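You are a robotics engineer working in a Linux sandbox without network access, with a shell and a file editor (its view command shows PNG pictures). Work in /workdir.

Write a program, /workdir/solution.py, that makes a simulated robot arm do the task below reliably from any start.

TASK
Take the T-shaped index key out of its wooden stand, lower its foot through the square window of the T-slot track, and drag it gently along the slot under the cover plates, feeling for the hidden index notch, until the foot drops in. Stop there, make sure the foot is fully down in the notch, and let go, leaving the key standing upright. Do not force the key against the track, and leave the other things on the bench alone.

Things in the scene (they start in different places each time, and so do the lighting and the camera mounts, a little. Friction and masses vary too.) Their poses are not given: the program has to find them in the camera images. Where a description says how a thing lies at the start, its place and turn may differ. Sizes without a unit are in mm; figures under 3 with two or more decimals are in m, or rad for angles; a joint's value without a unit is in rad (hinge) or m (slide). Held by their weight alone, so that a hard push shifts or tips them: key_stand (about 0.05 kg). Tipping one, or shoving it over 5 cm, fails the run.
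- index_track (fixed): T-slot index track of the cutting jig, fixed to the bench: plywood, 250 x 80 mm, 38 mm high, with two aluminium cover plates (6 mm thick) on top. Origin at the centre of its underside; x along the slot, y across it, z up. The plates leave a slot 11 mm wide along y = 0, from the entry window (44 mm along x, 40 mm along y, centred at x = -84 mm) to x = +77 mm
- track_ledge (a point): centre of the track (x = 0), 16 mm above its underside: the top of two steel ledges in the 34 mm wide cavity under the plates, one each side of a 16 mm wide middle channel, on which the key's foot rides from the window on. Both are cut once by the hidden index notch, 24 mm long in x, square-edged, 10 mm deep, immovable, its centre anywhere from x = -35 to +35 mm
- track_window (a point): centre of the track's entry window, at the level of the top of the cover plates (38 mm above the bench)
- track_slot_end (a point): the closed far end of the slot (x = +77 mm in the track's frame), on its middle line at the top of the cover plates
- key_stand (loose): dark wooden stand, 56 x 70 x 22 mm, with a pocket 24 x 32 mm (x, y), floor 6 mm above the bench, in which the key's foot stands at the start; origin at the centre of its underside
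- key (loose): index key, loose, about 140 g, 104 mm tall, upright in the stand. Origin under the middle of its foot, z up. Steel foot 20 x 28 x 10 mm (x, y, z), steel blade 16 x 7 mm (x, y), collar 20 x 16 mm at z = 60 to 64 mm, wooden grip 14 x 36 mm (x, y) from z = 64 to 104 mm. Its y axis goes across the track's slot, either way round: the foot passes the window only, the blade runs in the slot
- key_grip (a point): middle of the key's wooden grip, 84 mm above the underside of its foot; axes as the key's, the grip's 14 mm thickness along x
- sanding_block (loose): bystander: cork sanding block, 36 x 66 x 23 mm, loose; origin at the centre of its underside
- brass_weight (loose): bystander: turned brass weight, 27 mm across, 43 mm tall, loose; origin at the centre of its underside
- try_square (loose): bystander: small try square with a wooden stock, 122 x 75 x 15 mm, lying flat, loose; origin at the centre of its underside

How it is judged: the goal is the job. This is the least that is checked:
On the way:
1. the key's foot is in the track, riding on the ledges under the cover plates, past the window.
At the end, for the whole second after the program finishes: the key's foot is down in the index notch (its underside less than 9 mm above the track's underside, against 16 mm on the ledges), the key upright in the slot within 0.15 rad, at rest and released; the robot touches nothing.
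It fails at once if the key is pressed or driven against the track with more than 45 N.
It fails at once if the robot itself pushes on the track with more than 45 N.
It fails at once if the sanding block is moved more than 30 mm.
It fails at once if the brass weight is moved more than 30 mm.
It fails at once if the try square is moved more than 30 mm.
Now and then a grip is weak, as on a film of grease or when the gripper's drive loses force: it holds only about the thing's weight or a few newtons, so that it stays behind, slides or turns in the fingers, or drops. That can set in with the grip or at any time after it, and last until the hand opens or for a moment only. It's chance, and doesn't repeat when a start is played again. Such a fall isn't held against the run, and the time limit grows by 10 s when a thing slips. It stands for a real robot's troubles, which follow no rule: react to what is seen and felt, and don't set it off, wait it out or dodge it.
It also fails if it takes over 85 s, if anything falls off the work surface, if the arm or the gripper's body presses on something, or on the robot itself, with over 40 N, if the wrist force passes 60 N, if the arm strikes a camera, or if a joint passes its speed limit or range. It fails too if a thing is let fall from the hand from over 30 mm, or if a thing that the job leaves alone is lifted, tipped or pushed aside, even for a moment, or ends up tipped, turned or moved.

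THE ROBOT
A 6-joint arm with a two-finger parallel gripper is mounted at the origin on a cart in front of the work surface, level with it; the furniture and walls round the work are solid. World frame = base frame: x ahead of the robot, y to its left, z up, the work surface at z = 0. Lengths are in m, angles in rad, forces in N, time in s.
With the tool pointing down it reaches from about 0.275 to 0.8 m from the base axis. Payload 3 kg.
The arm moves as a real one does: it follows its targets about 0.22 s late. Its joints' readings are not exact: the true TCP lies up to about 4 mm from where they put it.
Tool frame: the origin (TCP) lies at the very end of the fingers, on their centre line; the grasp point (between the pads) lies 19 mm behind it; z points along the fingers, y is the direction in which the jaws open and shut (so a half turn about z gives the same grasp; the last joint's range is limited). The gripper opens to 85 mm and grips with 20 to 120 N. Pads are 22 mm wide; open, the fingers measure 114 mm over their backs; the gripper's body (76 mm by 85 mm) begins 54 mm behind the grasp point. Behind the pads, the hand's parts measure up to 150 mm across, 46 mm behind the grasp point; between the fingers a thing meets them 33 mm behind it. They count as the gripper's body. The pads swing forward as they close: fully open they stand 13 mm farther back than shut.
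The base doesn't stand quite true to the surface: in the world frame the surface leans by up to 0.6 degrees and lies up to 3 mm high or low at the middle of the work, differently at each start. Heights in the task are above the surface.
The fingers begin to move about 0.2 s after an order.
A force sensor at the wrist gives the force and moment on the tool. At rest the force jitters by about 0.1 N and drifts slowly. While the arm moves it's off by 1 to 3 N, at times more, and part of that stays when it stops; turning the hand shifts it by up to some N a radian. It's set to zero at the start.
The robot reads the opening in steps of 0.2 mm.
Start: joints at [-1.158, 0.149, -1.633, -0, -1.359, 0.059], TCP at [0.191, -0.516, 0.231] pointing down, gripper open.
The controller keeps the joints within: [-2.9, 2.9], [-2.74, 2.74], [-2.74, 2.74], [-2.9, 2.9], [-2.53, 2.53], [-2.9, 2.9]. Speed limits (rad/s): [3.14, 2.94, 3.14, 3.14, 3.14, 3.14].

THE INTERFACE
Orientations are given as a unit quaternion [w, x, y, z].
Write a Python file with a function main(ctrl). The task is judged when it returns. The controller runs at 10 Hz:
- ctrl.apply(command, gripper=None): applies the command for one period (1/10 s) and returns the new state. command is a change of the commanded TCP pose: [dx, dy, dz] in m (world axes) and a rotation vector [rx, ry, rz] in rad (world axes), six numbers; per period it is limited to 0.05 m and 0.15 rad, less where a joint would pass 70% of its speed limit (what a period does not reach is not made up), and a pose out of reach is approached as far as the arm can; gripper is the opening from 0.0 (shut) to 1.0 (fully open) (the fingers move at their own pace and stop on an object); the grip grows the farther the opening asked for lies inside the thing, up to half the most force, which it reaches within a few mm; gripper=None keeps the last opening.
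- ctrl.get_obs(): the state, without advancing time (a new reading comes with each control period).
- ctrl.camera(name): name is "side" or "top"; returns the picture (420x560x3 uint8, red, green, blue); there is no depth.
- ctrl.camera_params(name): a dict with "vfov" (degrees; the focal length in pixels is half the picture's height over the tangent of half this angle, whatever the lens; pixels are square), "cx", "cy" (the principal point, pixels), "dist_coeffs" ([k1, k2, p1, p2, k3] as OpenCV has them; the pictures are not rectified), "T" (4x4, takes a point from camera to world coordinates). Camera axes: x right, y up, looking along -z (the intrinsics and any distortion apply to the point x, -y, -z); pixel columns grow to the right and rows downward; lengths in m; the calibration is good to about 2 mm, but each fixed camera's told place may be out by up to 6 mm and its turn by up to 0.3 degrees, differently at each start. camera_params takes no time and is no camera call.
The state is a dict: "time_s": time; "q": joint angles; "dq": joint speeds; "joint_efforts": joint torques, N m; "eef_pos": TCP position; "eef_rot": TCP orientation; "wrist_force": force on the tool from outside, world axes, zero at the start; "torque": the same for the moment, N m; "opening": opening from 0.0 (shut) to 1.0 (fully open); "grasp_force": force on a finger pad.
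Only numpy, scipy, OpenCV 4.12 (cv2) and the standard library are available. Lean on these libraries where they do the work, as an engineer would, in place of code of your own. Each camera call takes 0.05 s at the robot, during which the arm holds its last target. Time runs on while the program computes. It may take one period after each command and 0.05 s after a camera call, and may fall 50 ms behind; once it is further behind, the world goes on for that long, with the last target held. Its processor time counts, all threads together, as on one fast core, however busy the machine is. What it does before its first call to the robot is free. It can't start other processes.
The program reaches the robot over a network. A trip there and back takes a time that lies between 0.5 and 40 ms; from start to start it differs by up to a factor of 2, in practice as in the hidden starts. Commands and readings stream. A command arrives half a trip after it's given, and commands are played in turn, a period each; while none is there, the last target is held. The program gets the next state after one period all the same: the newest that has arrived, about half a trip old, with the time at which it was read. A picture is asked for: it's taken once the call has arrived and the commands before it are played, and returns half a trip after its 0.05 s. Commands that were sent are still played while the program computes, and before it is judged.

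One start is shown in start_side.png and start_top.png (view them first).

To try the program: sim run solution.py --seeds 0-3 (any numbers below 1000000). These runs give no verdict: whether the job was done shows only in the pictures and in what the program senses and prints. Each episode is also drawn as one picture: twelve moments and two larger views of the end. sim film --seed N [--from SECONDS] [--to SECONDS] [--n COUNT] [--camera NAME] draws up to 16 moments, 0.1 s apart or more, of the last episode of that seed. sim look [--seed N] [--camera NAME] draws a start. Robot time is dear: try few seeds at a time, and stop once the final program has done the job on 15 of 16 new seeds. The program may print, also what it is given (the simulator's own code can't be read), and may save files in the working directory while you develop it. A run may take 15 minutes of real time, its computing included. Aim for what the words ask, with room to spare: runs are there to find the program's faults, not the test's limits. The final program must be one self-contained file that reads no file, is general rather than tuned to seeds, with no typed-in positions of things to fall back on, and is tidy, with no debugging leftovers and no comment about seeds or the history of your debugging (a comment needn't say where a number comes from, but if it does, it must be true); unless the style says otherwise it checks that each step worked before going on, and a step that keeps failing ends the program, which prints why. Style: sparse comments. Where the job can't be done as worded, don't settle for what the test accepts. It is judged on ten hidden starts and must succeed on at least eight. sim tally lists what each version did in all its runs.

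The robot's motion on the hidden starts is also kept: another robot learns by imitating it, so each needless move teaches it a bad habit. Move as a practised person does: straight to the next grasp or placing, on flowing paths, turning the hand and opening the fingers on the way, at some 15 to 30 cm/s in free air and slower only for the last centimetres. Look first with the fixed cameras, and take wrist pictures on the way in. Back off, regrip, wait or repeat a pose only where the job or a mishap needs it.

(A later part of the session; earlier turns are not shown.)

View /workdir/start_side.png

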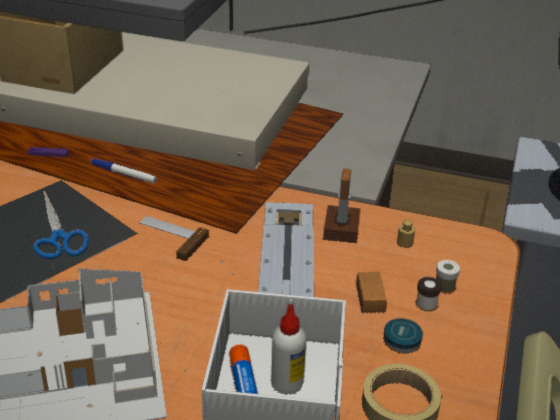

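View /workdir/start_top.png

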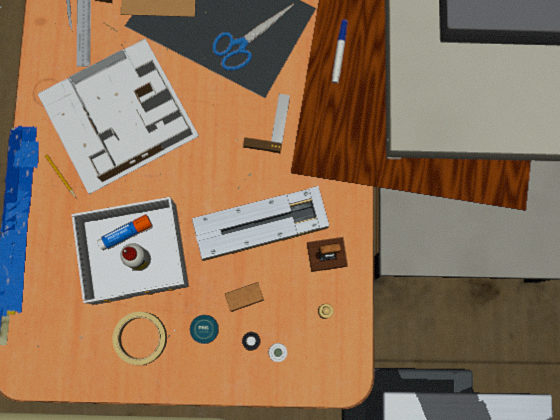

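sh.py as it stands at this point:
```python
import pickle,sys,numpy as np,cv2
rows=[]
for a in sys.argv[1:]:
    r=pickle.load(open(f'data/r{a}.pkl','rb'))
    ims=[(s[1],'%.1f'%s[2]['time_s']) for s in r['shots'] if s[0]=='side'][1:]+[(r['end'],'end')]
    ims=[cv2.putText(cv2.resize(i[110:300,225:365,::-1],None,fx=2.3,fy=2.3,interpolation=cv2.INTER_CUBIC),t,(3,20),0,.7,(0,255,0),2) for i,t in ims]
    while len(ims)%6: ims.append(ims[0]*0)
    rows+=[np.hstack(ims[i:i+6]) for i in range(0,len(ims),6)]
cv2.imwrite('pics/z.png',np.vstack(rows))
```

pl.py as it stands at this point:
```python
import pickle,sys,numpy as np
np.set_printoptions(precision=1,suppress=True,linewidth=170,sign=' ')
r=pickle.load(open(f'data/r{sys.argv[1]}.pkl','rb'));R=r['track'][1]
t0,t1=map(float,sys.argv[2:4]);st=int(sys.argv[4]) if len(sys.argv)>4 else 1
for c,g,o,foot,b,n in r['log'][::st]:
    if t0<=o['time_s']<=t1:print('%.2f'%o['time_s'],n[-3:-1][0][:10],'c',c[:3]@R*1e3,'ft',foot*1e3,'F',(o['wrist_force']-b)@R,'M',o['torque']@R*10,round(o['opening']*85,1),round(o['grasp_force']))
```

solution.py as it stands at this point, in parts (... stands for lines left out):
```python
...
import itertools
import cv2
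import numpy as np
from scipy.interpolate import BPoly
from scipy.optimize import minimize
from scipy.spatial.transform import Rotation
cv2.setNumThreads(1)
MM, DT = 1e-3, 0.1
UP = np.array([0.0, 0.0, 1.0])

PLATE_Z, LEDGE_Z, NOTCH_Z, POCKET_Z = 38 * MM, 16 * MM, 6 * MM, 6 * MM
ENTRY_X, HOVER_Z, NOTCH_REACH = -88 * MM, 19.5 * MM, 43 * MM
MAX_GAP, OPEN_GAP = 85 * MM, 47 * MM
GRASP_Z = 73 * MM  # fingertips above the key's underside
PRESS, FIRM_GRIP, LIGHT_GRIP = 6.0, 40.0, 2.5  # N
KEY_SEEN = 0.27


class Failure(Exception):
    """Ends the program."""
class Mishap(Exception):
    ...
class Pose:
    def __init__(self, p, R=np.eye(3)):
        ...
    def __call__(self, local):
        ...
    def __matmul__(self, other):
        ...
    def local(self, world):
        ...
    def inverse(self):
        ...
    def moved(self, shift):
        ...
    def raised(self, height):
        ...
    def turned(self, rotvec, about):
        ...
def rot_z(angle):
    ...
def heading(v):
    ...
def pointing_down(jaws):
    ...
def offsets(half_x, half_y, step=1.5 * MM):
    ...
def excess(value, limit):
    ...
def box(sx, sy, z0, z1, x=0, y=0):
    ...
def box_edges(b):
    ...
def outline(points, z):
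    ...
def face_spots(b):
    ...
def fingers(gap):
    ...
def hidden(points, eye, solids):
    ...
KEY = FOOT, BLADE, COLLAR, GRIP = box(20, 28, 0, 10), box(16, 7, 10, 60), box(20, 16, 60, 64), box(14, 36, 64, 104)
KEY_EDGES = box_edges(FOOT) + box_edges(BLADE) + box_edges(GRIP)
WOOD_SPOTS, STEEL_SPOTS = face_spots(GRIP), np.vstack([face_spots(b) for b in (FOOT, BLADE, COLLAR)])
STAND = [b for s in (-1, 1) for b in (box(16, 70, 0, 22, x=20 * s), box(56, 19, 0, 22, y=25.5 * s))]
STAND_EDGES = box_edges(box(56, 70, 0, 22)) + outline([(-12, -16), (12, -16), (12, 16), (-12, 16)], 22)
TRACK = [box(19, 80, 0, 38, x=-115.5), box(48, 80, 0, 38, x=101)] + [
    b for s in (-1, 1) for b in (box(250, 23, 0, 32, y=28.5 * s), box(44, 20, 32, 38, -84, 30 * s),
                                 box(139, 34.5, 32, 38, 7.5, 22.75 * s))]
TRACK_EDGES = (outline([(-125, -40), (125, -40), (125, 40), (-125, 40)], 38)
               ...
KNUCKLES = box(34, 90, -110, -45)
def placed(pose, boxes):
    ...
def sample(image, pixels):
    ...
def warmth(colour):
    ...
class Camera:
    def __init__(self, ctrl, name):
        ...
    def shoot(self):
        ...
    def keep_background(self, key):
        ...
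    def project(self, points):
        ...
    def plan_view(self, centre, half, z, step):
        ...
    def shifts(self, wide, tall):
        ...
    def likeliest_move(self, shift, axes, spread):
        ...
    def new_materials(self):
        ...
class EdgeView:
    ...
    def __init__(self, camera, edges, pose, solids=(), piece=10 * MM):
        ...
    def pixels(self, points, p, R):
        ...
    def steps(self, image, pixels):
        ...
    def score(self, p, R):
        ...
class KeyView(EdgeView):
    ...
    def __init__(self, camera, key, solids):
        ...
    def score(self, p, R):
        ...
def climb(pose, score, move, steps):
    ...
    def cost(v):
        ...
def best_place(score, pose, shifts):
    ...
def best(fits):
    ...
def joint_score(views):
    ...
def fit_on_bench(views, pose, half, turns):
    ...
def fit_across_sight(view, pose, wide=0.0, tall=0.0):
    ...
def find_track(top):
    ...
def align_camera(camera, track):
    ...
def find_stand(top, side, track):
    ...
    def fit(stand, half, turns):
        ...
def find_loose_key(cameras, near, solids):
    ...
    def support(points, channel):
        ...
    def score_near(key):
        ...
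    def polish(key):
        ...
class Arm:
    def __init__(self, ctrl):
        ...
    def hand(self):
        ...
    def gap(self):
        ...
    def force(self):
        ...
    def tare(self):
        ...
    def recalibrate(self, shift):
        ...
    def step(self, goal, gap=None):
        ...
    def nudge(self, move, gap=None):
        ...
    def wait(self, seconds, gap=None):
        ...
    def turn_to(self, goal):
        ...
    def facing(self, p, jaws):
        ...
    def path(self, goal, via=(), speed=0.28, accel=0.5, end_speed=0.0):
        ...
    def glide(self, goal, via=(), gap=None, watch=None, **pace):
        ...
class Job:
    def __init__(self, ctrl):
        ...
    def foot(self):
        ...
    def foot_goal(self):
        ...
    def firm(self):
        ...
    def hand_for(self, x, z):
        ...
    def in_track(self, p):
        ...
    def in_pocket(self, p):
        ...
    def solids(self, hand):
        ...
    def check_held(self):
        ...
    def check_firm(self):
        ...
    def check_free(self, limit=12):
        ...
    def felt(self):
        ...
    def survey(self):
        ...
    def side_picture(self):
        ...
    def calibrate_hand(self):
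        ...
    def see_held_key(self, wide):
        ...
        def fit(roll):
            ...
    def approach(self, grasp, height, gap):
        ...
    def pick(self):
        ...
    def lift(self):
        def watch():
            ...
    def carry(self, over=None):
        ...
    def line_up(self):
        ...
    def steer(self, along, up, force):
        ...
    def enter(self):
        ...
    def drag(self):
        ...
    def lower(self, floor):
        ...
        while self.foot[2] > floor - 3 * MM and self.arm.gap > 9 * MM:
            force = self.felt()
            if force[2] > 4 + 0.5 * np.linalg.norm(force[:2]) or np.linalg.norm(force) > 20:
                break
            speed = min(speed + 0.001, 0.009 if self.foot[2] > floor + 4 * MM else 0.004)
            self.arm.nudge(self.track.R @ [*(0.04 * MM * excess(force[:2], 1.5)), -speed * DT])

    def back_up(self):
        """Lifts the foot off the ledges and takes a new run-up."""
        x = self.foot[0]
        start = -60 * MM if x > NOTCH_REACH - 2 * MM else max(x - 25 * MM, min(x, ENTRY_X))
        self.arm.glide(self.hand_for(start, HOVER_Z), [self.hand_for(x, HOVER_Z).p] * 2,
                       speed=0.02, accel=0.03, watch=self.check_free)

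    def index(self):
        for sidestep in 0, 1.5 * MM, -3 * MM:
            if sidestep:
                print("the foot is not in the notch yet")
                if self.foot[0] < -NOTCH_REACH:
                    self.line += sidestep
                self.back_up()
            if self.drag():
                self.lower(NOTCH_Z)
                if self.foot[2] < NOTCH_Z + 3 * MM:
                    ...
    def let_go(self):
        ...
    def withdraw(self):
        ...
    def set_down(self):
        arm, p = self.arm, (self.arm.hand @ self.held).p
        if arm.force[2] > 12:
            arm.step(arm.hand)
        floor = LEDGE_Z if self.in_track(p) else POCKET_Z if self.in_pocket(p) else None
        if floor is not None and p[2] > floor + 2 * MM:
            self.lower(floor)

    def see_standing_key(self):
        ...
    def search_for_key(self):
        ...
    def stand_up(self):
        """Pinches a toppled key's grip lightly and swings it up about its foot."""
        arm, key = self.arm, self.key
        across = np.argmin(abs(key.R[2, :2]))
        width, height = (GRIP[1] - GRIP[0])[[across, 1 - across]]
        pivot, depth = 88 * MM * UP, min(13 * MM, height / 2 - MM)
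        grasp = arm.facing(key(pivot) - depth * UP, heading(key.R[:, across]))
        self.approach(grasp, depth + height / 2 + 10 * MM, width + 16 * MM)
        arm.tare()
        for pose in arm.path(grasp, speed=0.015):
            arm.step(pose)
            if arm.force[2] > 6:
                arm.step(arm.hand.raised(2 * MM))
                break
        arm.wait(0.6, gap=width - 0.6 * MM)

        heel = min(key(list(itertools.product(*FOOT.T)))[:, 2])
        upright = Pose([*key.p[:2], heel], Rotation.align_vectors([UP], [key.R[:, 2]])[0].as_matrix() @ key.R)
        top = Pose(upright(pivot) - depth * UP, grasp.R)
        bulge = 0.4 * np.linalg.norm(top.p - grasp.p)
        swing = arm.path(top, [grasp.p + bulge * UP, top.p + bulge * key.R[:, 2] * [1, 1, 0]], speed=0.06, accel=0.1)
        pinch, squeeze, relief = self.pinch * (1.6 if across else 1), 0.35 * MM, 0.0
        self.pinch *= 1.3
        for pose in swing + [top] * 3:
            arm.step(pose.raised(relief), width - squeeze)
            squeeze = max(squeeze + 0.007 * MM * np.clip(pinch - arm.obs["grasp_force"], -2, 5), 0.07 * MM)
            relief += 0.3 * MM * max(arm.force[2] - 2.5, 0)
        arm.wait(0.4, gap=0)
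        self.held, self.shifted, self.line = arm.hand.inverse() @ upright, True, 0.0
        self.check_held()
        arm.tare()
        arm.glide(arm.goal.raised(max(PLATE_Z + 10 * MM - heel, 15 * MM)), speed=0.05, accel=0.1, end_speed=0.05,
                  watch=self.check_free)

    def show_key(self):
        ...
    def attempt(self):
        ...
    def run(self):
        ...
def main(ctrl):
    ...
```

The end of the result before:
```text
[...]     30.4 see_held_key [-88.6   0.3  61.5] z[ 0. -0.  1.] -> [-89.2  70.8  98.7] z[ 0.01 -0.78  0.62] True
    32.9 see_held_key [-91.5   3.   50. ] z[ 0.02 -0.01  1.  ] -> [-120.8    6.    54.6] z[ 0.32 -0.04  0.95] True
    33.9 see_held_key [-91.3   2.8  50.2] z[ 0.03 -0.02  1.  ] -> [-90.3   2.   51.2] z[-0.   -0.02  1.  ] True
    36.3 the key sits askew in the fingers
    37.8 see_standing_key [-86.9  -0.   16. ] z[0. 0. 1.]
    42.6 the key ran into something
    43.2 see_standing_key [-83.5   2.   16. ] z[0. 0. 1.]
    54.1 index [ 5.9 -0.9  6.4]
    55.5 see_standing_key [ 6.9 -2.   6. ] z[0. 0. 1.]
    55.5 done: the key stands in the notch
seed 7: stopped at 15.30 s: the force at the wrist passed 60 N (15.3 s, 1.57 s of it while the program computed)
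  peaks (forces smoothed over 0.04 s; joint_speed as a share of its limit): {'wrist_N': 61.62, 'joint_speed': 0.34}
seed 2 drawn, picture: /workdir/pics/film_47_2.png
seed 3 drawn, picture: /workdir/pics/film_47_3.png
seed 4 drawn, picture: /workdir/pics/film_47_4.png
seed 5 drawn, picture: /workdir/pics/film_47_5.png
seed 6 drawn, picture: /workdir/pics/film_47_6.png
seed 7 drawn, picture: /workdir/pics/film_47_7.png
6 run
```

```bash
cd /workdir; sim film --seed 7 --from 6.3 --to 15.3 --n 16 --camera side; python3 sh.py 219416679 219453696; python3 pl.py 219453696 37.7 43 2;python3 pl.py 219416679 5.2 8.2 2
```

View /workdir/pics/film_47_7.png

View /workdir/pics/z.png

```text
picture: /workdir/pics/part_2_7.png
37.90 withdraw c [ 0.   0.   2.7] ft [-86.7   0.8  16.6] F [-0.2  0.   1.2] M [ 0.7  6.1  0.1] 58.7 0
38.10 withdraw c [ 0.  -0.  13.7] ft [-86.7   0.8  16.6] F [-0.2  0.3  0.8] M [ 0.9  6.4  0.2] 58.7 0
38.30 withdraw c [ 0.   0.   8.2] ft [-87.7  -1.   23.8] F [ 0.2 -0.1  1.9] M [ 0.7  6.1 -0.2] 58.7 0
38.50 withdraw c [ 0.  0.  0.] ft [-87.9  -2.1  50.2] F [ 0.4  0.1  2. ] M [ 0.6  5.8  0.1] 58.7 0
38.70 pick c [-0.1  0.  -0. ] ft [-87.2  -0.4  63.2] F [-0.2 -0.2  1.4] M [ 0.6  6.1 -0. ] 58.7 0
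38.90 pick c [-0.4  0.  -0.2] ft [-87.2   1.5  65. ] F [ 0.3 -0.2  1. ] M [ 0.9  6.1  0.2] 49.2 0
39.10 pick c [-0.6  0.  -0.3] ft [-89.    5.4  65.5] F [ 0.9  0.4  1.2] M [ 1.   6.2 -0. ] 47.1 0
39.30 pick c [-0.9  0.1 -0.5] ft [-93.8  13.   66.4] F [ 0.3 -0.1  0.9] M [ 1.4  5.7  0.1] 47.1 0
39.50 pick c [-1.2  0.1 -0.6] ft [-100.3   25.3   68.9] F [ 0.1 -0.7  2. ] M [ 1.7  5.  -0. ] 47.1 0
39.70 pick c [-1.3  0.1 -0.7] ft [-106.4   41.2   74.1] F [-0.3  0.7 -0. ] M [ 1.9  4.1 -0. ] 47.1 0
39.90 pick c [-1.1  0.1 -0.5] ft [-109.6   56.8   81.3] F [ 0.3  0.4  0.6] M [ 2.1  3.6  0. ] 47.1 0
40.10 pick c [-0.8  0.1 -0.4] ft [-109.8   73.4   87.5] F [ 0.  -0.4  2.3] M [ 1.5  2.3 -0.3] 47.1 0
40.30 pick c [-0.5  0.  -0.2] ft [-104.5   78.3  103. ] F [-0.   1.4  2.3] M [ 1.4  1.5 -0.1] 47.1 0
40.50 pick c [-0.2  0.  -0.1] ft [-98.3  83.7 112.3] F [-0.4  0.   1.4] M [ 0.8  0.9 -0.2] 47.1 0
40.70 pick c [-0.  -0.  -1.3] ft [-93.   86.2 118.7] F [-0.1  0.3  1.6] M [ 0.5  0.4 -0.3] 47.1 0
40.90 pick c [-0.   0.  -6.4] ft [-90.5  86.9 121. ] F [ 0.1 -0.1  2.1] M [ 0.3  0.2 -0.1] 47.1 0
41.10 pick c [ 0.  0. -8.] ft [-89.9  86.7 116.6] F [ 0.   0.5  1. ] M [ 0.6  0.4 -0.3] 47.1 0
41.30 pick c [ 0.  0. -8.] ft [-88.3  83.  106.4] F [ 0.2 -0.3  1. ] M [ 0.3  0.4 -0.1] 47.1 0
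41.50 pick c [ 0.   0.  -3.8] ft [-88.9  84.3  89.2] F [ 0.1  0.3  0.6] M [ 0.4  0.3 -0.2] 47.1 0
41.70 pick c [ 0.  0.  0.] ft [-89.3  85.1  74.5] F [ 0.1 -0.3  1.6] M [ 0.4  0.2 -0.2] 47.1 0
41.90 pick c [ 0.  0.  0.] ft [-89.4  85.2  67.9] F [ 0.1  0.2 -0.1] M [ 0.4  0.3 -0.1] 47.1 0
42.10 pick c [ 0.   0.   0.5] ft [-89.4  85.1  66.8] F [ 0.2  0.4 -0.2] M [ 0.3  0.2 -0.1] 22.6 0
42.30 pick c [ 0.   0.   0.5] ft [-89.4  85.   66.8] F [ 0.5 -1.4  7.9] M [-4.3 -0.5 -0.2] 13.2 59
42.50 back_up c [ 0.   0.5  0.7] ft [-86.9  -0.   16. ] F [ 0.3 -0.6  8.2] M [-2.7 -0.2 -0.3] 13.2 59
42.70 run c [ 0.6 -0.  -3.6] ft [-86.9  -0.1  15.9] F [-3.2 -1.1 18.1] M [-1.3  7.9 -0.4] 13.2 61
42.90 let_go c [ 0.  0.  0.] ft [-84.1  -0.1  16. ] F [-3.1  1.6 30.1] M [ 4.3  7.1 -0.1] 13.2 63
5.31 pick c [ 0.   0.   0.5] ft [ 0.  0.  0.] F [-0.   0.4  6.3] M [-0.5  0.  -0.1] 13.2 59
5.51 lift c [ 0.   0.   1.7] ft [-107.5   74.4    6. ] F [-0.2  0.3 -1.3] M [ 0.1  0.1 -0.1] 13.6 14
5.71 let_go c [ 0.  0.  0.] ft [-107.5   74.6    5.9] F [ 0.3  0.1  0.5] M [-0.8 -0.1  0. ] 13.9 14
5.91 let_go c [ 0.  0.  0.] ft [-108.2   77.1    6.7] F [ 0.1  0.7  0.1] M [ 0.   0.1 -0. ] 38.1 0
6.18 pick c [-1.4  2.1 -1.7] ft [-108.    76.6    9.3] F [-0.2  0.2  0.2] M [ 0.1  0.   0. ] 47.1 0
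6.38 pick c [-0.1  0.1 -1. ] ft [-107.9   76.1   10.4] F [ 0.  -0.2  0.5] M [-0.3  0.1  0. ] 47.1 0
6.58 pick c [ 0.  0.  0.] ft [-108.    76.6   10. ] F [ 0.3  0.1 -0.1] M [ 0.1  0.1 -0. ] 47.1 0
6.78 pick c [ 0.   0.   0.5] ft [-108.6   79.     6.7] F [ 0.  -0.2 -0.3] M [ 0.   0.  -0.1] 37.4 0
6.98 pick c [ 0.   0.   0.5] ft [-108.7   79.3    6.1] F [ 0.9 -0.   2.3] M [-0.4 -1.5  0. ] 13.2 59
7.18 lift c [ 0.   0.   0.9] ft [-110.4   79.     6. ] F [-0.   0.  -2.1] M [ 0.   0.1  0.1] 13.2 59
7.38 lift c [ 0.  -0.   2.5] ft [-111.    78.2    7.1] F [ 0.1 -0.2 -2.2] M [-0.2  0.1  0.1] 13.2 59
7.58 lift c [ 0.  0.  4.] ft [-111.4   79.4    9. ] F [-0.2 -0.4 -2.4] M [-0.5 -0.2  0. ] 13.2 59
7.78 lift c [ 0.   0.   5.5] ft [-112.1   82.2   12.7] F [-0.5  0.8 -2.2] M [ 0.   0.   0.1] 13.2 59
7.98 lift c [ 0.   0.   7.1] ft [-111.7   80.4   22.4] F [ 0.1  0.5 -1.9] M [ 0.1  0.1 -0.1] 13.2 59
```

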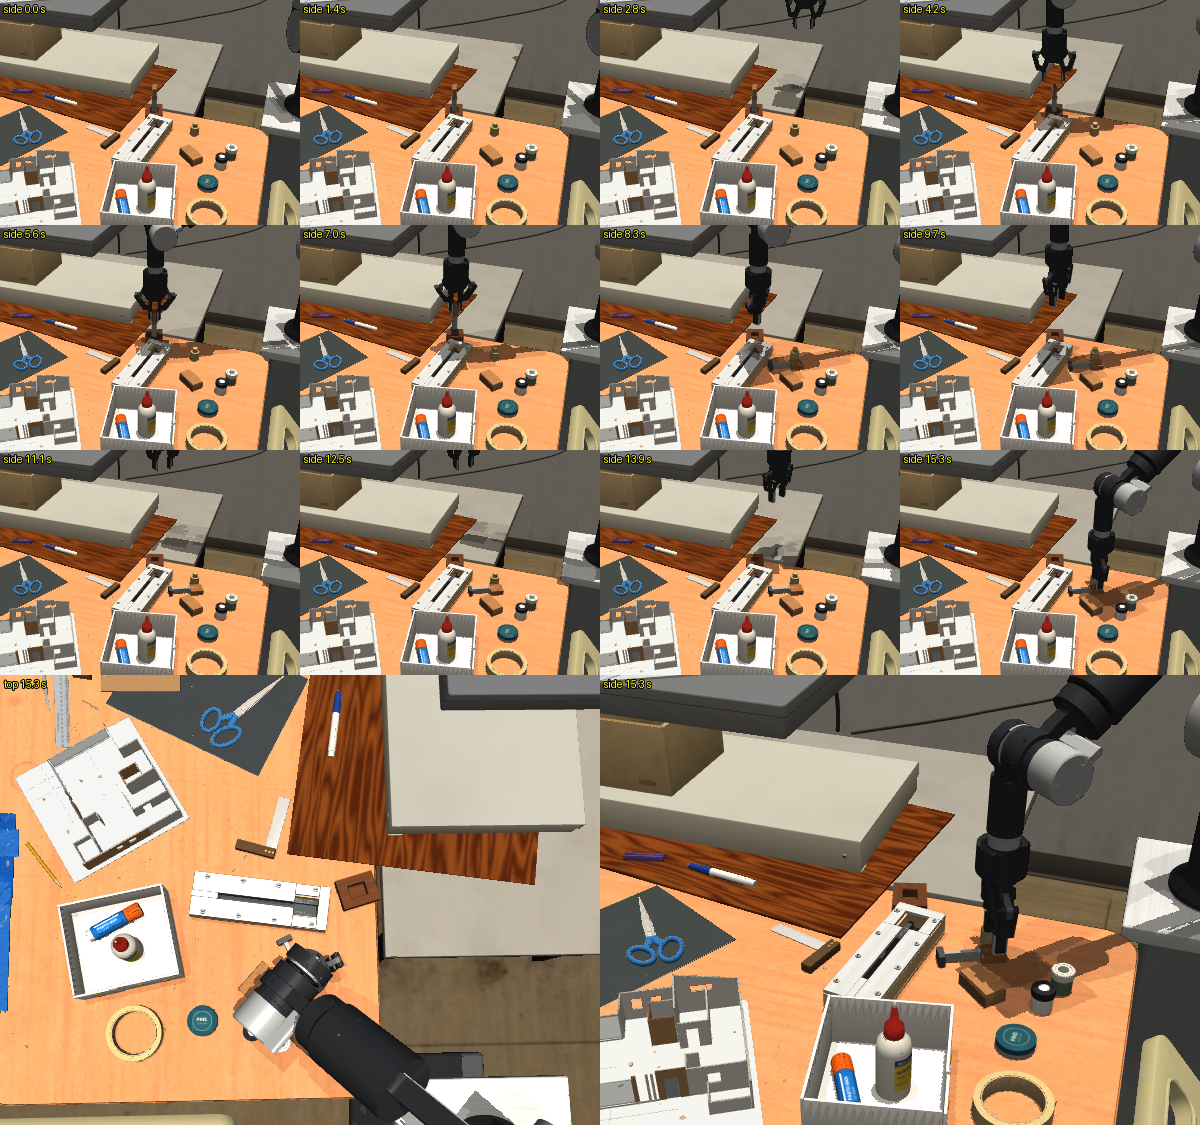

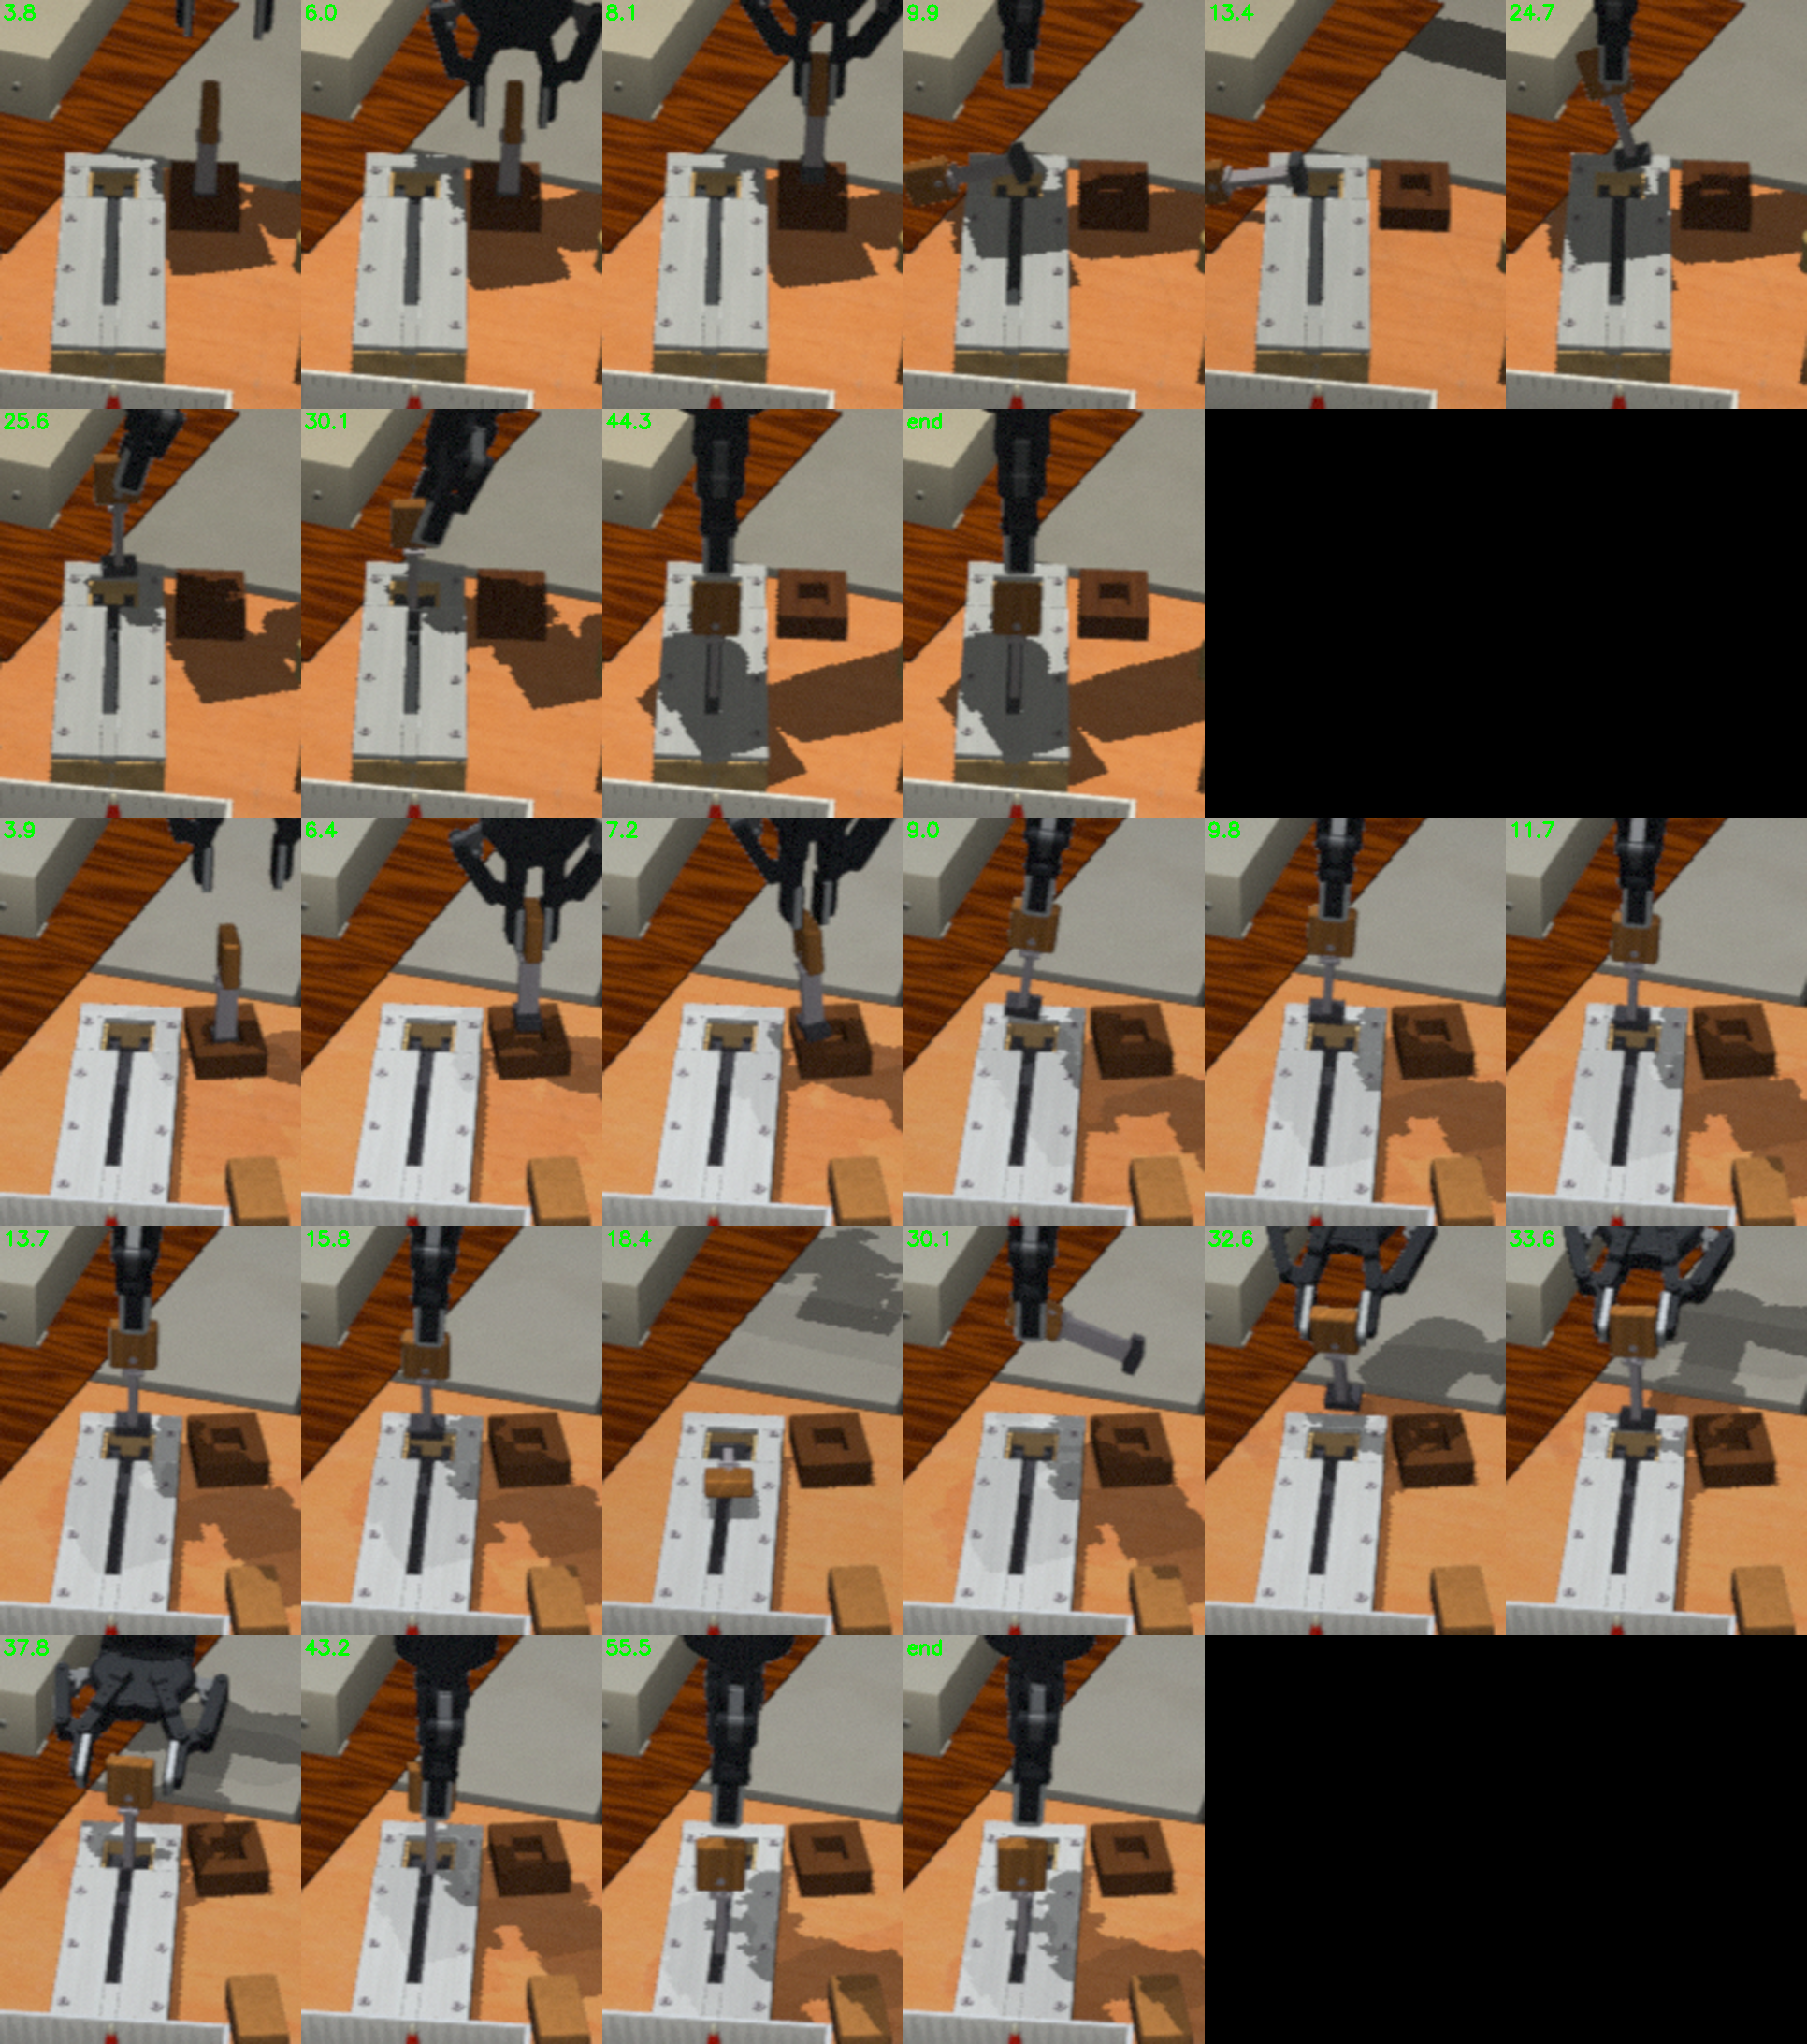

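```bash
cd /workdir; python3 - <<'E'
s=open('solution.py').read()
s=s.replace('''        self.approach(grasp, depth + height / 2 + 10 * MM, width + 16 * MM)
''','''        self.approach(grasp, max(depth + height / 2 + 10 * MM, CLUTTER_Z - grasp.p[2]), width + 16 * MM)
''')
s=s.replace('''            if arm.force[2] > 6:
                arm.step(arm.hand.raised(2 * MM))
                break
''','''            if arm.force[2] > 5:
                arm.step(arm.hand.raised(2 * MM))
                break
        if arm.goal.p[2] > grasp.p[2] + depth + 3 * MM:
            self.withdraw()
            raise Failure("there is no room for the fingers beside the fallen key")
''')
s=s.replace("GRASP_Z = 73","CLUTTER_Z = 52 * MM  # clears the tallest loose thing\nGRASP_Z = 73")
i=s.index("    def back_up");j=s.index("    def index")
s=s[:i]+'''    def back_up(self):
        """Lifts the foot off the ledges and takes a new run-up."""
        for _ in range(12):
            self.arm.nudge(np.clip(HOVER_Z + MM - self.foot_goal[2], -MM, MM) * UP)
            if self.foot[2] > HOVER_Z - 1.5 * MM:
                break
        x = self.foot[0]
        if x > ENTRY_X + 12 * MM:
            start = -60 * MM if x > NOTCH_REACH - 2 * MM else max(x - 25 * MM, ENTRY_X + 4 * MM)
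            self.arm.glide(self.hand_for(start, HOVER_Z), speed=0.02, accel=0.03, watch=lambda: self.check_free(18))

'''+s[j:]
s=s.replace('''        if arm.force[2] > 12:
            arm.step(arm.hand)
''','''        if np.linalg.norm(arm.force) > 12:
            arm.nudge(4 * MM * arm.force / np.linalg.norm(arm.force))
''')
open('solution.py','w').write(s)
E
(cat solution.py rec.py hook_drop.py; echo "PHASE='enter';AT=[3,10,18];DUR=300;GAP=13.9") > dev2.py; sim run dev2.py --seeds 11-12
(cat solution.py rec.py hook_drop.py; echo "PHASE='drag';AT=[22,35,40];DUR=300;GAP=13.9") > dev2.py; sim run dev2.py --seeds 13-15
```

```text
seed 11: ran (21.93 s, 0.2 s of it while the program computed)
  peaks (forces smoothed over 0.04 s; joint_speed as a share of its limit): {'wrist_N': 12.04, 'joint_speed': 0.3}
  printed:
    data/r219537066.pkl
    3.9 calibrate_hand [-5.9 -8.1  3.7]
    6.4 see_held_key [-136.8  -91.8   32.8] z[ 0. -0.  1.] -> [-137.3  -94.5   33. ] z[ 0. -0.  1.] False
    7.7 see_held_key [-87.1  -2.   55.7] z[-0.  0.  1.] -> [-85.2  -8.7  55.7] z[-0.  0.  1.] False
    8.6 HOOK enter 10 [-8.50989597e-02  9.01271311e-05  4.05274498e-02]
    10.2 the grip went weak
    12.0 see_standing_key [-80.3   0.   16. ] z[0. 0. 1.]
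    19.2 index [-29.   -1.    5.7]
    20.6 see_standing_key [-27.  -0.   6.] z[0. 0. 1.]
    20.6 done: the key stands in the notch
seed 12: ran (33.03 s, 0.19 s of it while the program computed)
  peaks (forces smoothed over 0.04 s; joint_speed as a share of its limit): {'wrist_N': 17.16, 'joint_speed': 0.38}
  printed:
    data/r219544574.pkl
    3.8 calibrate_hand [ 3.4 -1.2  1.3]
    5.4 the grip went weak
    5.9 see_standing_key [-82.  145.9   6. ] z[0. 0. 1.]
    8.0 see_held_key [-82.5 146.6  32.8] z[ 0. -0.  1.] -> [-81.1 145.6  32.6] z[ 0. -0.  1.] False
    10.0 see_held_key [-87.7  -0.3  54.9] z[-0.  0.  1.] -> [-87.8   0.7  54.9] z[-0.  0.  1.] False
    10.2 HOOK enter 3 [-0.08839193  0.00196813  0.05139315]
    12.4 the grip went weak
    13.8 see_standing_key [-85.4   0.   16. ] z[0. 0. 1.]
    19.8 the foot is not in the notch yet
    30.2 index [-0.9  0.1  5.5]
    31.6 see_standing_key [ 2.1 -2.   6. ] z[0. 0. 1.]
    31.6 done: the key stands in the notch
seed 11 drawn, picture: /workdir/pics/film_49_11.png
seed 12 drawn, picture: /workdir/pics/film_49_12.png
2 run
seed 13: ran (36.41 s, 0.21 s of it while the program computed)
  peaks (forces smoothed over 0.04 s; joint_speed as a share of its limit): {'wrist_N': 14.17, 'joint_speed': 0.41}
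  printed:
    data/r219577680.pkl
    3.8 calibrate_hand [ 7.6 -2.6  2.7]
    6.3 see_held_key [-141.6   85.9   32.9] z[ 0. -0.  1.] -> [-143.    87.6   32.9] z[ 0. -0.  1.] False
    8.0 see_held_key [-87.1  -0.4  56.1] z[-0.    0.01  1.  ] -> [-87.5   3.2  56. ] z[-0.    0.01  1.  ] False
    12.5 HOOK drag 22 [-0.0566188  -0.0008297   0.01593671]
    12.8 the grip went weak
    13.2 see_standing_key [-48.6  -2.   16. ] z[0. 0. 1.]
    17.4 the foot is not in the notch yet
    20.8 the foot is not in the notch yet
    33.6 index [20.6 -2.   6.3]
    35.0 see_standing_key [23.6 -1.   6. ] z[0. 0. 1.]
    35.0 done: the key stands in the notch
seed 14: ran (25.77 s, 0.23 s of it while the program computed)
  peaks (forces smoothed over 0.04 s; joint_speed as a share of its limit): {'wrist_N': 13.95, 'joint_speed': 0.39}
  printed:
    data/r219569687.pkl
    3.9 calibrate_hand [ 1.2  0.7 -0.2]
    6.2 see_held_key [-164.1   92.1   33. ] z[ 0. -0.  1.] -> [-165.4   90.6   33.1] z[ 0. -0.  1.] False
    8.2 see_held_key [-88.4  -0.8  55.5] z[-0.    0.01  1.  ] -> [-85.8  -7.2  55.1] z[-0.    0.01  1.  ] False
    12.8 HOOK drag 22 [-0.05478139 -0.00020903  0.01545962]
    13.1 the grip went weak
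    13.6 see_standing_key [-48.9  -1.   16. ] z[0. 0. 1.]
    23.0 index [-22.9   0.3   5.8]
    24.4 see_standing_key [-19.9  -1.    6. ] z[0. 0. 1.]
    24.4 done: the key stands in the notch
seed 15: ran (81.37 s, 6.46 s of it while the program computed)
  peaks (forces smoothed over 0.04 s; joint_speed as a share of its limit): {'wrist_N': 52.96, 'joint_speed': 0.39}
  printed:
    data/r219634834.pkl
    3.9 calibrate_hand [ 1.7 -6.   3.6]
    6.3 see_held_key [-184.4   55.3   32.6] z[ 0. -0.  1.] -> [-182.4   57.6   32.3] z[ 0. -0.  1.] False
    8.2 see_held_key [-87.8  -0.7  55.5] z[-0.  0.  1.] -> [-80.8  -8.4  54.9] z[-0.  0.  1.] False
    14.1 HOOK drag 35 [-0.03564207 -0.0004399   0.01654183]
    14.4 the grip went weak
    14.9 see_standing_key None
    18.8 search_for_key [-16.4  -8.2  -0.2] z[0.72 0.11 0.69]
    26.5 the key ran into something
    27.1 see_standing_key None
    31.0 search_for_key [-13.6 -11.   -1. ] z[0.71 0.12 0.69]
    38.7 the key ran into something
    39.3 see_standing_key None
    43.2 search_for_key [-22.4   0.9  11.9] z[0.82 0.   0.57]
    51.2 the key ran into something
    51.8 see_standing_key None
    55.6 search_for_key [-14.   -6.8  -2.1] z[0.71 0.02 0.71]
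    63.1 the key ran into something
    63.7 see_standing_key None
    67.6 search_for_key [-25.5  -4.9  12.3] z[ 0.83 -0.01  0.56]
    75.5 the key ran into something
    76.1 see_standing_key None
    80.0 search_for_key [-14.2 -10.1  -2.1] z[0.7  0.05 0.71]
    80.0 stopped: out of tries or time, with the key not in the notch
seed 13 drawn, picture: /workdir/pics/film_52_13.png
seed 14 drawn, picture: /workdir/pics/film_52_14.png
seed 15 drawn, picture: /workdir/pics/film_52_15.png
3 run
```

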